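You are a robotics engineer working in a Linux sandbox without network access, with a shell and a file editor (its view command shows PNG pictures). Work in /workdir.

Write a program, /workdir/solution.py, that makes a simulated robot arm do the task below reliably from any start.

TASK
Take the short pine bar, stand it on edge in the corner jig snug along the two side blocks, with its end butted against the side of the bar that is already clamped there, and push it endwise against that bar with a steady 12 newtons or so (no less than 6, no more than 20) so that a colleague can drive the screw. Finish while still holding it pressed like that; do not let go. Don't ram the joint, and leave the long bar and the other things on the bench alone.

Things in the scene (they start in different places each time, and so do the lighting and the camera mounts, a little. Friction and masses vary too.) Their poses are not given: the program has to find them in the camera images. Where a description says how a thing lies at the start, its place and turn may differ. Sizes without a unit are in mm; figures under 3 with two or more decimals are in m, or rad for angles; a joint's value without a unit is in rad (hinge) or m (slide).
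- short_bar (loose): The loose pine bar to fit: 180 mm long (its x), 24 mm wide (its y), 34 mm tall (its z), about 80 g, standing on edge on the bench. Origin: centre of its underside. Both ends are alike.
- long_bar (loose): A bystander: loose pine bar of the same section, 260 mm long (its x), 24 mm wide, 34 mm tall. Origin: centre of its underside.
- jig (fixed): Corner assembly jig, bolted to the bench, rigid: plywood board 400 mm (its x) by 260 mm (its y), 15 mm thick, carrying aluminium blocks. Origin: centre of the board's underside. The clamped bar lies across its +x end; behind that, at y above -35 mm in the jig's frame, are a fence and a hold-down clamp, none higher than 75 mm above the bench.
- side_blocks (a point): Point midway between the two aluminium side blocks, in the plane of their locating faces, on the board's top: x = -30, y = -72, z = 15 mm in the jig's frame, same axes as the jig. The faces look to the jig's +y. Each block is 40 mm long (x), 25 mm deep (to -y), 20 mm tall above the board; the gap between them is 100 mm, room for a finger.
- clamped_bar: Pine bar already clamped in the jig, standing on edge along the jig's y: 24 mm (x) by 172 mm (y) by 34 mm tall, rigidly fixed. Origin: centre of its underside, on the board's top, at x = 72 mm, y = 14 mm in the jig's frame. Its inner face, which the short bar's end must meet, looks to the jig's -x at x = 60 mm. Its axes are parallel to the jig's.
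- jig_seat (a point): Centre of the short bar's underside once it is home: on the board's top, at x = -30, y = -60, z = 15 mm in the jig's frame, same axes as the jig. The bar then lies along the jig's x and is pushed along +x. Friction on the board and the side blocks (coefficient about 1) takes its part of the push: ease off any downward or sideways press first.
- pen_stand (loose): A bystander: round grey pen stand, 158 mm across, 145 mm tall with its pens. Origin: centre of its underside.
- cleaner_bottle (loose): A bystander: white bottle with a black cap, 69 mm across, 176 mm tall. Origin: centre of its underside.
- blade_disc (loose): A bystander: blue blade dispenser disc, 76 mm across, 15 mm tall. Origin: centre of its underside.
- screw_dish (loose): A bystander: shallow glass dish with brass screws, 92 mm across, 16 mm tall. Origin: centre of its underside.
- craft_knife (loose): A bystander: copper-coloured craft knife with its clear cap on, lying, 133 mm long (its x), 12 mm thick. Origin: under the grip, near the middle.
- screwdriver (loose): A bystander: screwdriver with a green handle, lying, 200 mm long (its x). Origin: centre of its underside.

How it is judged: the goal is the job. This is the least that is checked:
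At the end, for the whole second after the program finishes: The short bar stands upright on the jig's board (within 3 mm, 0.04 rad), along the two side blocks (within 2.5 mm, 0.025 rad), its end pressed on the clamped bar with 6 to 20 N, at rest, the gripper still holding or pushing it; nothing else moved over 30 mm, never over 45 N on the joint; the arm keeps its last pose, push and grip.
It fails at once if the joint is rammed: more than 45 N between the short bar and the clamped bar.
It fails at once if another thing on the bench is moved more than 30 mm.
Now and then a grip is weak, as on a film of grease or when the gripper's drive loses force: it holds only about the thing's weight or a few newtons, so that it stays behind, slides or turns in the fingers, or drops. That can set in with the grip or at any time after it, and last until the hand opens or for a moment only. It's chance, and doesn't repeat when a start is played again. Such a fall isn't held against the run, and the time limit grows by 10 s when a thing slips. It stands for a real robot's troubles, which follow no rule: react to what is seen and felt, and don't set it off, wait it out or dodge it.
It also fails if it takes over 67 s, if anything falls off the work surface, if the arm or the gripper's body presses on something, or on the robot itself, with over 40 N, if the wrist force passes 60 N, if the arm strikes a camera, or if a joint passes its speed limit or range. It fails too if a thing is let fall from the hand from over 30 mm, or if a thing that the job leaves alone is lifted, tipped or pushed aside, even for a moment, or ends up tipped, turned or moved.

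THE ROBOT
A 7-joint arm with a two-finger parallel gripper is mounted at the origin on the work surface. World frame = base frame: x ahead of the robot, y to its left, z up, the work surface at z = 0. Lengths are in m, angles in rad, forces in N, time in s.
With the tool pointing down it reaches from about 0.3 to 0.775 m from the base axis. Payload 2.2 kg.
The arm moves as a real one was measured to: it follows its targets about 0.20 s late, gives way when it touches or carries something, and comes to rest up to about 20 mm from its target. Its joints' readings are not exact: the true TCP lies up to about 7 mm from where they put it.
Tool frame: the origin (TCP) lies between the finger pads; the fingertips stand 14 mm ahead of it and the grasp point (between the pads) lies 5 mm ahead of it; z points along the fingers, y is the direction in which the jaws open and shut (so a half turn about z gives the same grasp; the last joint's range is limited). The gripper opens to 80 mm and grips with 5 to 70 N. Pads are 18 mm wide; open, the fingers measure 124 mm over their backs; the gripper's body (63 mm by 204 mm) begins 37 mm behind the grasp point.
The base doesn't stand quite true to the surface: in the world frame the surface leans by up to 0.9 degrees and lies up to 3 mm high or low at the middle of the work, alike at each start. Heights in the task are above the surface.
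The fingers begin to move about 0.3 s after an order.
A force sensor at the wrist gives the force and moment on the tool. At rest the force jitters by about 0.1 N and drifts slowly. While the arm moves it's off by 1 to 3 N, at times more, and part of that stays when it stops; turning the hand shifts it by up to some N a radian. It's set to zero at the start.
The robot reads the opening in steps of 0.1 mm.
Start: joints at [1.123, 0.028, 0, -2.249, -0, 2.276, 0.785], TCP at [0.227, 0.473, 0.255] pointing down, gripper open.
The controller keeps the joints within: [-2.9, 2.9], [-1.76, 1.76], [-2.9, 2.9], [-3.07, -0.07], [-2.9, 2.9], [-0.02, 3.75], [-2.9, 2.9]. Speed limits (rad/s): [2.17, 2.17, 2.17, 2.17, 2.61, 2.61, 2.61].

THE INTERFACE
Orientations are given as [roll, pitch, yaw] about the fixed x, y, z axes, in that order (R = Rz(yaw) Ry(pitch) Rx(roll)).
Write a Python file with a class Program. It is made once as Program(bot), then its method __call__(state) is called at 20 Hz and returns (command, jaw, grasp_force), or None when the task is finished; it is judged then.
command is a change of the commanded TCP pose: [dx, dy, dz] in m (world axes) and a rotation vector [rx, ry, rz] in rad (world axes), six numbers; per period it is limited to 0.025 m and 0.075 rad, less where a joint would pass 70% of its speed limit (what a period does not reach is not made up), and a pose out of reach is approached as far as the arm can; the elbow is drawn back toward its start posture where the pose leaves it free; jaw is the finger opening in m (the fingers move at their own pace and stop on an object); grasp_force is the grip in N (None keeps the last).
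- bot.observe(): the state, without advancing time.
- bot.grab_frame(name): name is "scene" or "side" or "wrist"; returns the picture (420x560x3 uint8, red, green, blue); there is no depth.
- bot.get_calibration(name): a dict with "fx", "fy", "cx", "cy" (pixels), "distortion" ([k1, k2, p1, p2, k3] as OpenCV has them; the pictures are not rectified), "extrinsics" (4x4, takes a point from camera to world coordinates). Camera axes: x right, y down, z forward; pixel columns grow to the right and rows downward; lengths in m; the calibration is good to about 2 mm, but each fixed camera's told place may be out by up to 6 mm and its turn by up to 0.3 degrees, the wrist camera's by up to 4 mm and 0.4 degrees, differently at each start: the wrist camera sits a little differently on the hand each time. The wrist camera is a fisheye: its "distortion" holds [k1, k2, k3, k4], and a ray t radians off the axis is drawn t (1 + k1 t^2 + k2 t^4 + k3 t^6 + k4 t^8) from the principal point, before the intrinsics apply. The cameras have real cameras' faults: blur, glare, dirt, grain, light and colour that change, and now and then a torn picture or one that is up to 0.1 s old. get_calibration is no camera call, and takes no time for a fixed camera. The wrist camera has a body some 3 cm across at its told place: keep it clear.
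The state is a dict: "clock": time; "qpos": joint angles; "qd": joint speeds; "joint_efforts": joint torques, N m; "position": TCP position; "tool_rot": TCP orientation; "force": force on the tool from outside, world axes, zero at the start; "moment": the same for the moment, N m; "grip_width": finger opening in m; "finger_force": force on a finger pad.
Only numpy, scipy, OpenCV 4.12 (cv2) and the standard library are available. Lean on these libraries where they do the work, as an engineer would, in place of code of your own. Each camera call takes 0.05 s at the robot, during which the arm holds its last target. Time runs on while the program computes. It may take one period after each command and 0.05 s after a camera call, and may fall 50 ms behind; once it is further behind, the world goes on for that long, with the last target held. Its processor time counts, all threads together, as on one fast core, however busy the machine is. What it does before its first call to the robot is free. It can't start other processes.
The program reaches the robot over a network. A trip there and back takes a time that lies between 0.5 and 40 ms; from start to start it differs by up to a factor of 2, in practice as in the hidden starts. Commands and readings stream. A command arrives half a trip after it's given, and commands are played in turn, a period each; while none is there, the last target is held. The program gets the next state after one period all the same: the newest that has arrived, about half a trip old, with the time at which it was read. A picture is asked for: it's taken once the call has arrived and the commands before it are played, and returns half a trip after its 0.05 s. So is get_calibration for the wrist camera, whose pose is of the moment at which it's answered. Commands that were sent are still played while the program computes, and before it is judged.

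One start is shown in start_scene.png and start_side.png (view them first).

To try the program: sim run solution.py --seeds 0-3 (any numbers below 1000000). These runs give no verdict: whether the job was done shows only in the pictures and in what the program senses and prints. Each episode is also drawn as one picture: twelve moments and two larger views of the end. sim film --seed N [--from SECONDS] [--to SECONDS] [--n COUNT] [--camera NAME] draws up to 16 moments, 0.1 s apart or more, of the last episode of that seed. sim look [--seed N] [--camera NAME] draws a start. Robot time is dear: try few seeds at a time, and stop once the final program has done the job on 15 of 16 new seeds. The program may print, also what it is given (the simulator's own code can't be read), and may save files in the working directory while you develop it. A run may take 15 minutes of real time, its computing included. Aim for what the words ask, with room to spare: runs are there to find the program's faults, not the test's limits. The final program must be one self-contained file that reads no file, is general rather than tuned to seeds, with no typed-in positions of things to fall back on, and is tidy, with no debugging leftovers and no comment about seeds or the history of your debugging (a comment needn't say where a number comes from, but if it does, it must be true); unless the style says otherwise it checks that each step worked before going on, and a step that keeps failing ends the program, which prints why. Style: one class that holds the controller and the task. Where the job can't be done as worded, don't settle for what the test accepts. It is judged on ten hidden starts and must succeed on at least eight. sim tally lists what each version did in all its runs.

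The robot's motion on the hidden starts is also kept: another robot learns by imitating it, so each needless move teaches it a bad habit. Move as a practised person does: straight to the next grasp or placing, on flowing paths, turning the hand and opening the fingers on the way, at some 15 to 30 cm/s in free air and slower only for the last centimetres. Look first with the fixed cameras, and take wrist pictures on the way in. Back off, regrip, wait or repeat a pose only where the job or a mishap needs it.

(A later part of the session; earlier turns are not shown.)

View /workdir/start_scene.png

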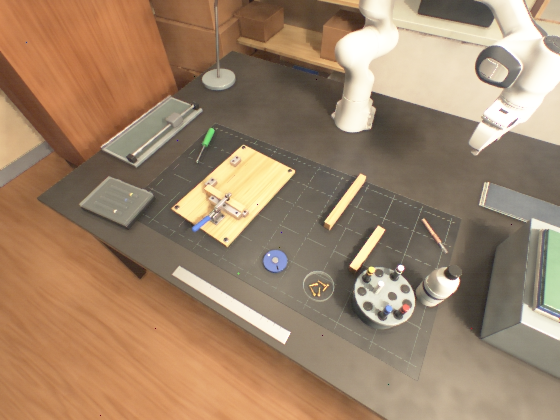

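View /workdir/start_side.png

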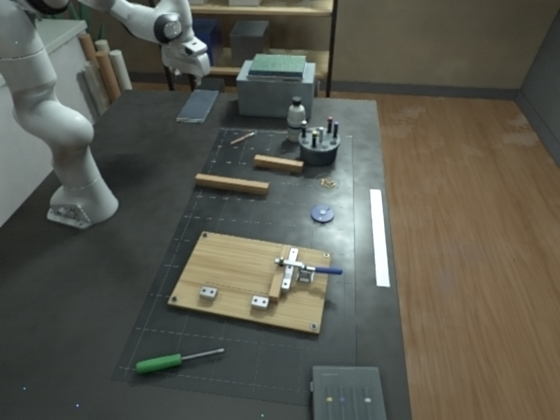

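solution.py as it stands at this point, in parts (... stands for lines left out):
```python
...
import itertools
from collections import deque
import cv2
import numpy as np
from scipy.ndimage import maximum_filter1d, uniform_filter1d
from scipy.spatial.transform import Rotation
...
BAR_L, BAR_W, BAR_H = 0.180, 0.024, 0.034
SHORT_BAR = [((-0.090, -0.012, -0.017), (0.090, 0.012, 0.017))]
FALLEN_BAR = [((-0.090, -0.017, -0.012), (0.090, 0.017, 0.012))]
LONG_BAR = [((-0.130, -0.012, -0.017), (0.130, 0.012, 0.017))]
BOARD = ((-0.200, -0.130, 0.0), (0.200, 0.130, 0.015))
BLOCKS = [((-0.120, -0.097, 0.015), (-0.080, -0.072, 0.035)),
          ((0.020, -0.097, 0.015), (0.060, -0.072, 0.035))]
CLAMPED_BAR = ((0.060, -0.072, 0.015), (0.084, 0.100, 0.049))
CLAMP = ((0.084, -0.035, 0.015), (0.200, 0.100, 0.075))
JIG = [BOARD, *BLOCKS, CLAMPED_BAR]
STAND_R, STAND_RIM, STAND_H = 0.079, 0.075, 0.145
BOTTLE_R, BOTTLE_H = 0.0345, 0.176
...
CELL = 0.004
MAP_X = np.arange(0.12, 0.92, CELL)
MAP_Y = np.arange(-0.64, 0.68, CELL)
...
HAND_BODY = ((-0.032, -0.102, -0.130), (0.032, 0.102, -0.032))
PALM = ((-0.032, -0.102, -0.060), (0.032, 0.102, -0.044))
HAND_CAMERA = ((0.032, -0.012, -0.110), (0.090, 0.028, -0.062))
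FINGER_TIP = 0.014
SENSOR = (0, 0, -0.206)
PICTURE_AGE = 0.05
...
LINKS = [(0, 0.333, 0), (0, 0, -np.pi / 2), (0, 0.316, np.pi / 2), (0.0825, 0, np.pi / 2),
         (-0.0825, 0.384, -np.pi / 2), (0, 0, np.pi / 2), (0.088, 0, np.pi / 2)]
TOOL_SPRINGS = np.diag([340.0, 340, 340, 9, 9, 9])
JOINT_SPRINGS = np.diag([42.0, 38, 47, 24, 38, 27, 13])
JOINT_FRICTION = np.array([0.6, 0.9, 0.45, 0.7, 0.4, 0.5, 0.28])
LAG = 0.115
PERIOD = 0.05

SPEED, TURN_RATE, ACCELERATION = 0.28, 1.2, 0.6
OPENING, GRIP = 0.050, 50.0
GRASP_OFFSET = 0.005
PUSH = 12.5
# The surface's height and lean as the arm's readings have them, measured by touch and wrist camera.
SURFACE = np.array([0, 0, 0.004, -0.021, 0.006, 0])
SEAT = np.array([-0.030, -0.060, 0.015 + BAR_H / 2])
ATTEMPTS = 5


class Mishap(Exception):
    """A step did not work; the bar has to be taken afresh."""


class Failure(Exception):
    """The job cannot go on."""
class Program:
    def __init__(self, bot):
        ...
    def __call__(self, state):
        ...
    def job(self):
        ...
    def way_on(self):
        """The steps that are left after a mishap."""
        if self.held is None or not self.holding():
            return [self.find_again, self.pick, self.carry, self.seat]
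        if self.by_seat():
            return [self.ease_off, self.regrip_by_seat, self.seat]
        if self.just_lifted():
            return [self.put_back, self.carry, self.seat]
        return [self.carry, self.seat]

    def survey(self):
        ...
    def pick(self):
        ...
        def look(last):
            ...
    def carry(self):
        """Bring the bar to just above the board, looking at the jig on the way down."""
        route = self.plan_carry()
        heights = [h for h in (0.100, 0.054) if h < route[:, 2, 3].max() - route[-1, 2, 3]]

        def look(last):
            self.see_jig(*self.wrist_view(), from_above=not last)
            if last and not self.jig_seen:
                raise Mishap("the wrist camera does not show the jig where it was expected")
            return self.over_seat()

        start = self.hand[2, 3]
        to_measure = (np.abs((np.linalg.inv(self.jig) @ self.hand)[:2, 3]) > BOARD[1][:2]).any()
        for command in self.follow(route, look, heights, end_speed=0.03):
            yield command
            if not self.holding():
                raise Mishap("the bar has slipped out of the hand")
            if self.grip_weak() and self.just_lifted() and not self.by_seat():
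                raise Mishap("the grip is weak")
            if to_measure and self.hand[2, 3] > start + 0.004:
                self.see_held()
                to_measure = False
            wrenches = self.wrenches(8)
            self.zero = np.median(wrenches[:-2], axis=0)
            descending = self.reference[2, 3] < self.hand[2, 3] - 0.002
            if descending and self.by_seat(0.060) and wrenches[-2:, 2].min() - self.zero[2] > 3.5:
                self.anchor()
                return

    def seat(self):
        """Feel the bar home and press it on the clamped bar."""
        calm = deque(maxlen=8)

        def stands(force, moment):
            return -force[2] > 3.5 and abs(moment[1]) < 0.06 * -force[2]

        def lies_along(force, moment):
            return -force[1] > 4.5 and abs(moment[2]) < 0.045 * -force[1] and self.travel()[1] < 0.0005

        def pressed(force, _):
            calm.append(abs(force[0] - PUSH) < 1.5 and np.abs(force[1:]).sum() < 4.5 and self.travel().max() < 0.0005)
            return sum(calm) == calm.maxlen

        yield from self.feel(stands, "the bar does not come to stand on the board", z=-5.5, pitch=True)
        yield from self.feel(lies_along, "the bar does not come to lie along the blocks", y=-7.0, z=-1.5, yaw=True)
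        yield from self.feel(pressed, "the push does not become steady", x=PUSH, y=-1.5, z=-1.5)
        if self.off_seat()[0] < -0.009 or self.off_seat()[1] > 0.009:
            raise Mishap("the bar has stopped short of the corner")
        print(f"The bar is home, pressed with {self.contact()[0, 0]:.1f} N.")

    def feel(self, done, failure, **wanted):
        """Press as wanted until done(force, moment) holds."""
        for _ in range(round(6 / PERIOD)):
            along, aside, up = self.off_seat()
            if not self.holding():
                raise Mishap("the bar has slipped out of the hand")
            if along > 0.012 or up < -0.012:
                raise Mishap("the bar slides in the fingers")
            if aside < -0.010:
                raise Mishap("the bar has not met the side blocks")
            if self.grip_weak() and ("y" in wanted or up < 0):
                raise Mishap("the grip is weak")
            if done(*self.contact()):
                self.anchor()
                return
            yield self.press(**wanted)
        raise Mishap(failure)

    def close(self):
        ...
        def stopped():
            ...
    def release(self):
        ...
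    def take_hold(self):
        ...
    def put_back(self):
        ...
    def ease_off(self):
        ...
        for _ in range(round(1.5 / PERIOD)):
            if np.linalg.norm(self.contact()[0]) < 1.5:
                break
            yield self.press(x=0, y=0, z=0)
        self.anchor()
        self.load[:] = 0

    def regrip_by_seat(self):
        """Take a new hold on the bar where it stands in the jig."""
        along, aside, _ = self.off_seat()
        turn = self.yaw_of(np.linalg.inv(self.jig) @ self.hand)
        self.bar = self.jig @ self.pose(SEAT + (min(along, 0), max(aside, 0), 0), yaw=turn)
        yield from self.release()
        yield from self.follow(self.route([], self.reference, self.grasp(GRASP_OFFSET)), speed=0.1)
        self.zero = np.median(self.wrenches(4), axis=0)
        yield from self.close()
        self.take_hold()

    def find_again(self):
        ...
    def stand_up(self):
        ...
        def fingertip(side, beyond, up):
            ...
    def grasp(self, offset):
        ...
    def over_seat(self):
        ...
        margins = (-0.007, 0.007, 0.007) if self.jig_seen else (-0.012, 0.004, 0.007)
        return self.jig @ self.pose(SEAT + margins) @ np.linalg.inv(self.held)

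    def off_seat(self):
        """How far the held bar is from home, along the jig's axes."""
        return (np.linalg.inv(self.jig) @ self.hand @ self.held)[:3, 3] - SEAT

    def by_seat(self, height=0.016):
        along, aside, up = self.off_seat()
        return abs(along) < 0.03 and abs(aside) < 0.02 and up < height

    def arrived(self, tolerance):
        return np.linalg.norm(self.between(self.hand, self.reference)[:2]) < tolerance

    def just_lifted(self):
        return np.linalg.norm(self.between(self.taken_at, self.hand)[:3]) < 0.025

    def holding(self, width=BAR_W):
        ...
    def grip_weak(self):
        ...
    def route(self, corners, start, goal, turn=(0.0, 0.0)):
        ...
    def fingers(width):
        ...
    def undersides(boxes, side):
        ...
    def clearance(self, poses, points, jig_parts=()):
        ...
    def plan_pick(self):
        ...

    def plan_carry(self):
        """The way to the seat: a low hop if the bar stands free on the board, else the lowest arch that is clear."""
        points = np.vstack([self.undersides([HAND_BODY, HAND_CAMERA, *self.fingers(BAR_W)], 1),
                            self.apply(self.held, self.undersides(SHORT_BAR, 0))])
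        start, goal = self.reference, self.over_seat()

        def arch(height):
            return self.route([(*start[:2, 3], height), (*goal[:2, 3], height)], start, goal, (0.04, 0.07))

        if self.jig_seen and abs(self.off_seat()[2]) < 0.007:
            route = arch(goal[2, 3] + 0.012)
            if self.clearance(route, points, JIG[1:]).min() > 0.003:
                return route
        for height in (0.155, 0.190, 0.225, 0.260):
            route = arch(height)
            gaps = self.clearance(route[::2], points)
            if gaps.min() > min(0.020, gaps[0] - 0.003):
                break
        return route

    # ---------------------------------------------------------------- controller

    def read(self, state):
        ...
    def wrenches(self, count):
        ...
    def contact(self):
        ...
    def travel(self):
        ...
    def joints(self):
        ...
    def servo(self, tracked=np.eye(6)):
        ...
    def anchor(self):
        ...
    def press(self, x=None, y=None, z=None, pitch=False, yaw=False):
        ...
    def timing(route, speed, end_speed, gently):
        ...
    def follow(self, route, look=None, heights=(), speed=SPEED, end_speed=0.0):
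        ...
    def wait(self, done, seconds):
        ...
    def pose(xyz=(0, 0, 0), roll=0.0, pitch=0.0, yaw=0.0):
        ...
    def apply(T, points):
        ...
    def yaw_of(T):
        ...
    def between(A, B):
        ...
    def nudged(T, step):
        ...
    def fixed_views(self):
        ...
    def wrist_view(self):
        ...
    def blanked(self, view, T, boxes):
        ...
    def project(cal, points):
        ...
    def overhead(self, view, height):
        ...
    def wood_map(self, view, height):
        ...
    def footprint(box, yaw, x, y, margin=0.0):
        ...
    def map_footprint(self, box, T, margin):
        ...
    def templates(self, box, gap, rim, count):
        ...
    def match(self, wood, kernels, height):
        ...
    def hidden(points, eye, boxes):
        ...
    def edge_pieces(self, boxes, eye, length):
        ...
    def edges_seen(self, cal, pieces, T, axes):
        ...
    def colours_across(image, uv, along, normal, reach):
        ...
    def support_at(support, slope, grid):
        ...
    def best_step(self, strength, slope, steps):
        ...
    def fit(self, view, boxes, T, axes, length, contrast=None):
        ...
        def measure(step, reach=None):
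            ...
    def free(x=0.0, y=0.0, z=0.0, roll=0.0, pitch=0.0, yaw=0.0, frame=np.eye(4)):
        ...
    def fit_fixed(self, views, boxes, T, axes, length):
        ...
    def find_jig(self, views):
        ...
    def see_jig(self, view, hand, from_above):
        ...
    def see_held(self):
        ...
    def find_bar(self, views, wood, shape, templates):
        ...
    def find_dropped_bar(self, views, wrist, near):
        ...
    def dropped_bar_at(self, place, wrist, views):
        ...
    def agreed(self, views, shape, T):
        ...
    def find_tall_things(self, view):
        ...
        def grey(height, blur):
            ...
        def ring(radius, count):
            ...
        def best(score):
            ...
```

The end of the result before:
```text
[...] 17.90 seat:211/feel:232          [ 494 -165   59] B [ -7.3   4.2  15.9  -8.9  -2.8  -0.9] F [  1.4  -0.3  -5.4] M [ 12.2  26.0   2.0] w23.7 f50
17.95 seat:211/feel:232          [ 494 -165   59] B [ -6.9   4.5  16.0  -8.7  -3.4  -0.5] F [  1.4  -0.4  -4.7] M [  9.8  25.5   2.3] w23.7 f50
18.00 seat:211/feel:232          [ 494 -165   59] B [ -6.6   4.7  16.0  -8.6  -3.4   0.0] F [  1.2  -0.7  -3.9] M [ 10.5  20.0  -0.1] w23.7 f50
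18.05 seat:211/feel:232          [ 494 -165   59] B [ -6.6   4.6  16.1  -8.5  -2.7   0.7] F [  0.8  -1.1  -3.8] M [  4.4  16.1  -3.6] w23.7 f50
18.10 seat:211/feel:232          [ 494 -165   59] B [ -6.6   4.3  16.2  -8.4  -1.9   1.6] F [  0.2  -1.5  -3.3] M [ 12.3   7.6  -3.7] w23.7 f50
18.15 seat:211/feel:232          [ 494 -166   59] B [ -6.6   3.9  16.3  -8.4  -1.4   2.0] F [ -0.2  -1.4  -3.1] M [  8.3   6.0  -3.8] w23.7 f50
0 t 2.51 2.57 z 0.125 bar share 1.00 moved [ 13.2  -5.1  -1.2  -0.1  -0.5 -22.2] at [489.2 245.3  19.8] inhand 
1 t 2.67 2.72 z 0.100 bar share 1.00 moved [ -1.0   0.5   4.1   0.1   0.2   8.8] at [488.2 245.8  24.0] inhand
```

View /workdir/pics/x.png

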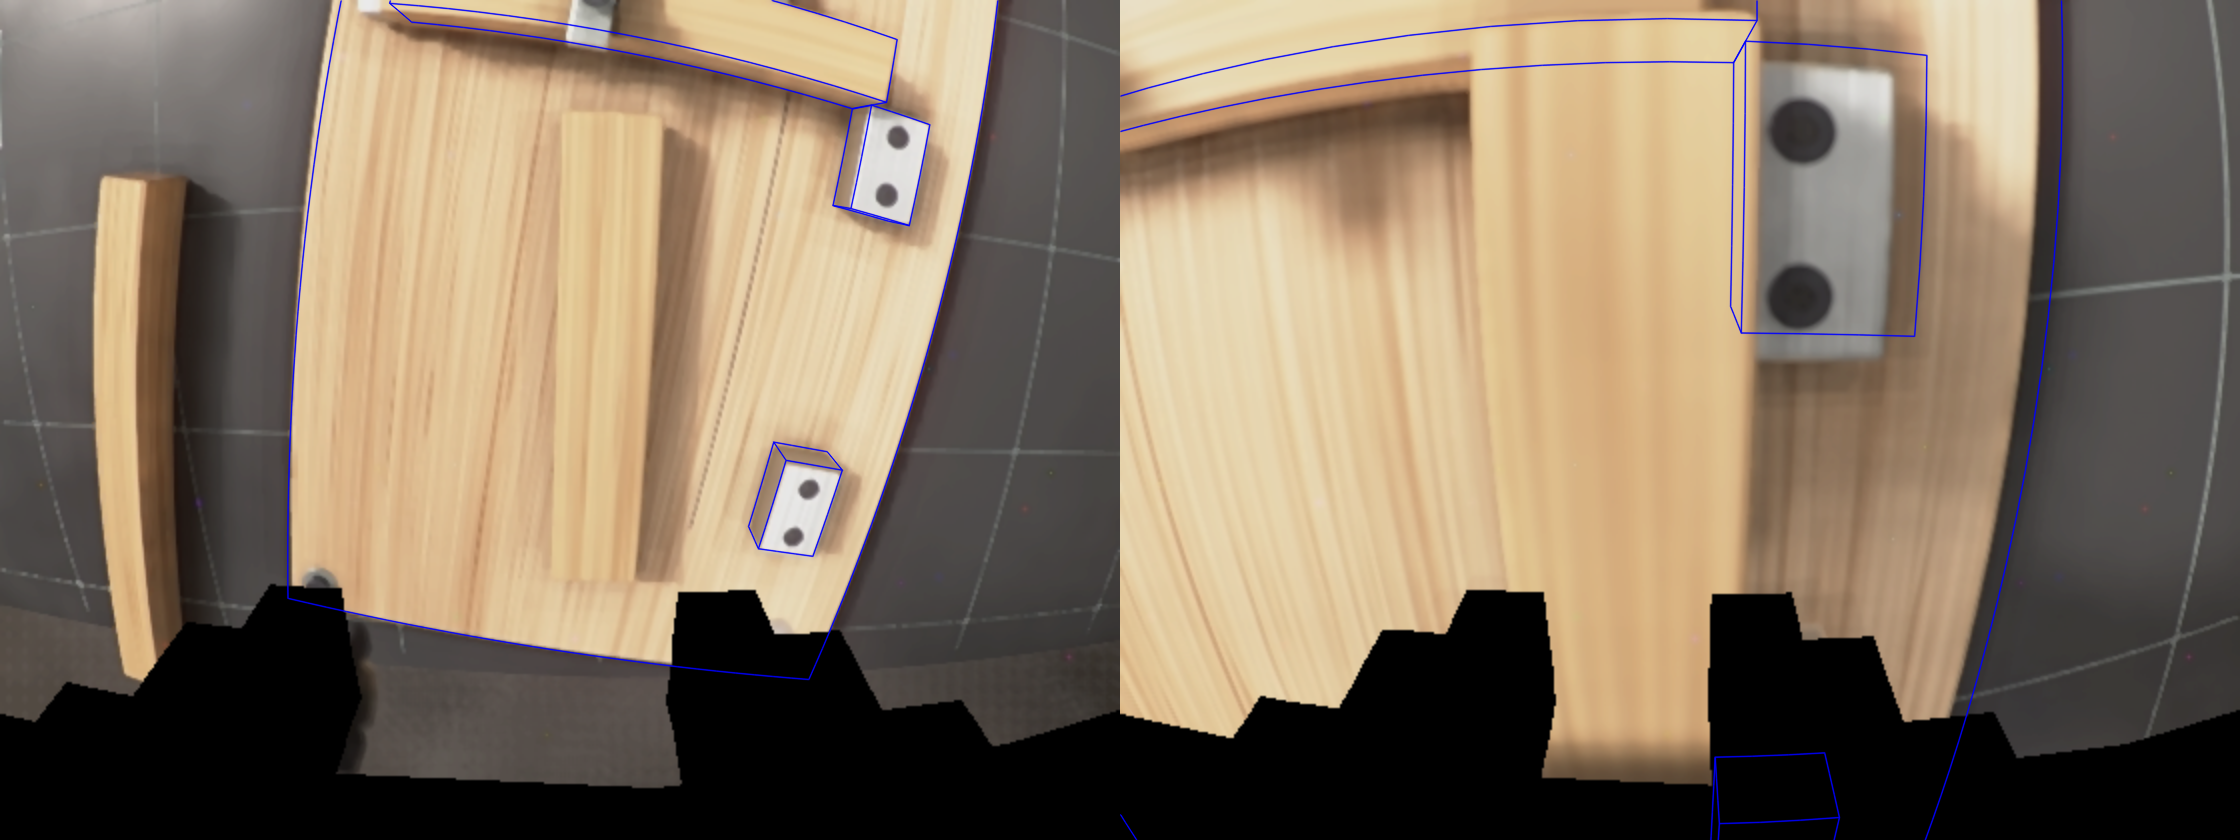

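```bash
cd /workdir && cp solution.py sol_v10.py && python3 - <<'P'
s=open('solution.py').read()
def rep(a,b):
    global s
    assert s.count(a)==1,(s.count(a),a)
    s=s.replace(a,b)
rep('''        if self.by_seat():
            return [self.ease_off, self.regrip_by_seat, self.seat]
        if self.just_lifted():
            return [self.put_back, self.carry, self.seat]
        return [self.carry, self.seat]
''','''        if self.by_seat(ON_BOARD):
            return [self.regrip_by_seat, self.seat]
        if self.by_seat(0.045):
            return [self.step_aside, self.seat]
        if self.just_lifted():
            return [self.put_back, self.carry, self.seat]
        return [self.ease_off, self.carry, self.seat]
''')
rep('''SEAT = np.array([-0.030, -0.060, 0.015 + BAR_H / 2])
''','''SEAT = np.array([-0.030, -0.060, 0.015 + BAR_H / 2])
# A bar that seems higher than this above its seat is not taken to stand on the board.
ON_BOARD = 0.011
''')
rep('''PUSH = 12.5
''','''# 12 N for the joint, and 2 N for the friction on the board and the blocks.
PUSH = 14.0
''')
rep('''and self.just_lifted() and not self.by_seat():''','''and self.just_lifted() and not self.by_seat(0.045):''')
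rep('''        def stands(force, moment):
            return -force[2] > 3.5 and abs(moment[1]) < 0.06 * -force[2]

''','')
rep('''        yield from self.feel(stands, "the bar does not come to stand on the board", z=-5.5, pitch=True)
        yield from self.feel(lies_along''','''        yield from self.set_down()
        if self.off_seat()[2] > ON_BOARD:
            raise Mishap("the bar has come to stand too high")
        yield from self.feel(lies_along''')
rep('''        if self.off_seat()[0] < -0.009 or self.off_seat()[1] > 0.009:
''','''        along, aside, up = self.off_seat()
        if along < -0.009 or aside > 0.009 or up > ON_BOARD + 0.002:
''')
rep('''    def feel(self, done''','''    def set_down(self):
        """Lower the bar until it bears along its length."""
        def stands(force, moment):
            return -force[2] > 3.5 and abs(moment[1]) < 0.06 * -force[2]

        yield from self.feel(stands, "the bar does not come to stand on the board", z=-5.5, pitch=True)

    def feel(self, done''')
rep('''    def regrip_by_seat(self):
        """Take a new hold on the bar where it stands in the jig."""
''','''    def step_aside(self):
        """Set the bar down further from the corner; if it stands no lower there, it has slid down in the fingers."""
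        yield from self.ease_off()
        lifted = self.reference[:3, 3] + (0, 0, 0.006)
        goal = self.reference.copy()
        goal[:3, 3] = lifted + self.jig[:3, :3] @ (-0.006, 0.008, 0)
        yield from self.follow(self.route([lifted], self.reference, goal), speed=0.05)
        yield from self.wait(lambda: self.arrived(0.002), 1.0)
        yield from self.set_down()
        if self.off_seat()[2] > ON_BOARD:
            yield from self.regrip_by_seat()

    def regrip_by_seat(self):
        """Take a new hold on the bar where it stands in the jig."""
        yield from self.ease_off()
''')
rep('''    def by_seat(self, height=0.016):
        along, aside, up = self.off_seat()
        return abs(along) < 0.03 and abs(aside) < 0.02 and up < height''','''    def by_seat(self, height):
        along, aside, up = self.off_seat()
        return abs(along) < 0.03 and abs(aside) < 0.025 and up < height''')
rep('''        """The way to the seat: a low hop if the bar stands free on the board, else the lowest arch that is clear."""''','''        """The way to the seat: the lowest arch that is clear."""''')
rep('''
        def arch(height):
            return self.route([(*start[:2, 3], height), (*goal[:2, 3], height)], start, goal, (0.04, 0.07))

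        if self.jig_seen and abs(self.off_seat()[2]) < 0.007:
            route = arch(goal[2, 3] + 0.012)
            if self.clearance(route, points, JIG[1:]).min() > 0.003:
                return route
        for height in (0.155, 0.190, 0.225, 0.260):
            route = arch(height)
''','''        for height in (0.125 if self.over_board() else 0.155, 0.190, 0.225, 0.260):
            route = self.route([(*start[:2, 3], height), (*goal[:2, 3], height)], start, goal, (0.04, 0.07))
''')
rep('''        to_measure = (np.abs((np.linalg.inv(self.jig) @ self.hand)[:2, 3]) > BOARD[1][:2]).any()
''','''        to_measure = not self.over_board()
''')
rep('''    def arrived(self''','''    def over_board(self):
        return (np.abs((np.linalg.inv(self.jig) @ self.hand)[:2, 3]) < BOARD[1][:2]).all()

    def arrived(self''')
open('solution.py','w').write(s)
P
python3 tv.py
```

View /workdir/pics/t.png

```text
0 jig 0.457 -0.263 y-0.293 | L 0.532 0.191 y-0.575 | S 0.441 0.413 y1.834 -0.007 clear 0.006 carry z 0.155 t 0.72 0.02 0.00
     bottle [0.744 0.376] 0.26145396
1 jig 0.567 -0.093 y0.268 | L 0.486 0.132 y0.024 | S 0.420 0.360 y0.270 0.005 clear 0.116 carry z 0.155 t 0.84 0.02 0.00
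     bottle [0.776 0.344] 1.1086652
2 jig 0.448 -0.324 y-0.239 | L 0.544 0.157 y-0.549 | S 0.421 0.316 y1.210 0.005 clear 0.050 carry z 0.155 t 0.81 0.03 0.01
     bottle [0.636 0.484] 0.6547254
3 jig 0.503 -0.231 y0.047 | L 0.423 0.109 y-0.305 | S 0.578 0.187 y1.842 0.005 clear 0.024 carry z 0.155 t 0.84 0.03 0.01
     bottle [0.644 0.484] 0.37650785
4 jig 0.600 -0.122 y-0.248 | L 0.636 0.105 y-0.195 | S 0.454 0.223 y1.163 0.005 clear 0.033 carry z 0.155 t 0.79 0.03 0.00
     bottle [0.616 0.504] 0.46656272
5 jig 0.521 -0.113 y-0.125 | L 0.453 0.311 y-0.127 | S 0.465 0.148 y1.262 0.005 clear 0.073 carry z 0.155 t 0.75 0.03 0.00
     bottle [0.708 0.348] 1.149932
6 jig 0.446 -0.168 y-0.075 | L 0.488 0.332 y0.293 | S 0.499 0.223 y-0.263 0.005 clear 0.022 carry z 0.155 t 0.74 0.03 0.00
     bottle [0.78 0.5 ] 0.25532278
7 jig 0.458 -0.185 y-0.166 | L 0.499 0.150 y-0.069 | S 0.384 0.311 y0.484 0.005 clear 0.048 carry z 0.155 t 0.81 0.02 0.01
     bottle [0.74  0.372] 0.29597425
8 jig 0.550 -0.138 y0.171 | L 0.445 0.266 y-0.355 | S 0.540 0.096 y-0.383 0.005 clear 0.024 carry z 0.155 t 0.76 0.03 0.01
     bottle [0.6  0.46] 0.2534723
9 jig 0.519 -0.164 y0.168 | L 0.442 0.307 y-0.497 | S 0.550 0.116 y1.353 0.005 clear 0.057 carry z 0.155 t 0.84 0.04 0.01
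     bottle [0.768 0.372] 0.43680945
10 jig 0.565 -0.190 y-0.213 | L 0.536 0.172 y-0.000 | S 0.455 0.312 y0.787 0.005 clear 0.046 carry z 0.155 t 0.73 0.02 0.00
     bottle [0.704 0.364] 0.24437714
11 jig 0.411 -0.283 y-0.280 | L 0.393 0.455 y0.001 | S 0.570 0.215 y-1.154 0.02 clear 0.026 carry z 0.155 t 0.75 0.03 0.01
     bottle [0.68 0.54] 0.53392494
12 jig 0.591 -0.144 y-0.192 | L 0.515 0.172 y0.251 | S 0.592 0.370 y0.443 0.005 clear 0.024 carry z 0.190 t 0.82 0.02 0.01
     bottle [0.652 0.52 ] 1.195374
13 jig 0.523 -0.105 y-0.144 | L 0.418 0.125 y-0.191 | S 0.476 0.250 y1.031 0.005 clear 0.068 carry z 0.155 t 0.76 0.03 0.01
     bottle [0.636 0.512] 0.7407482
14 jig 0.631 -0.167 y0.217 | L 0.445 0.269 y-0.258 | S 0.562 0.100 y1.116 0.005 clear 0.066 carry z 0.155 t 0.81 0.03 0.01
     bottle [0.684 0.508] 0.764102
15 jig 0.517 -0.245 y-0.276 | L 0.476 0.306 y-0.019 | S 0.480 0.025 y1.491 0.005 clear 0.164 carry z 0.155 t 0.75 0.03 0.01
     bottle [0.752 0.364] 0.8327129
```

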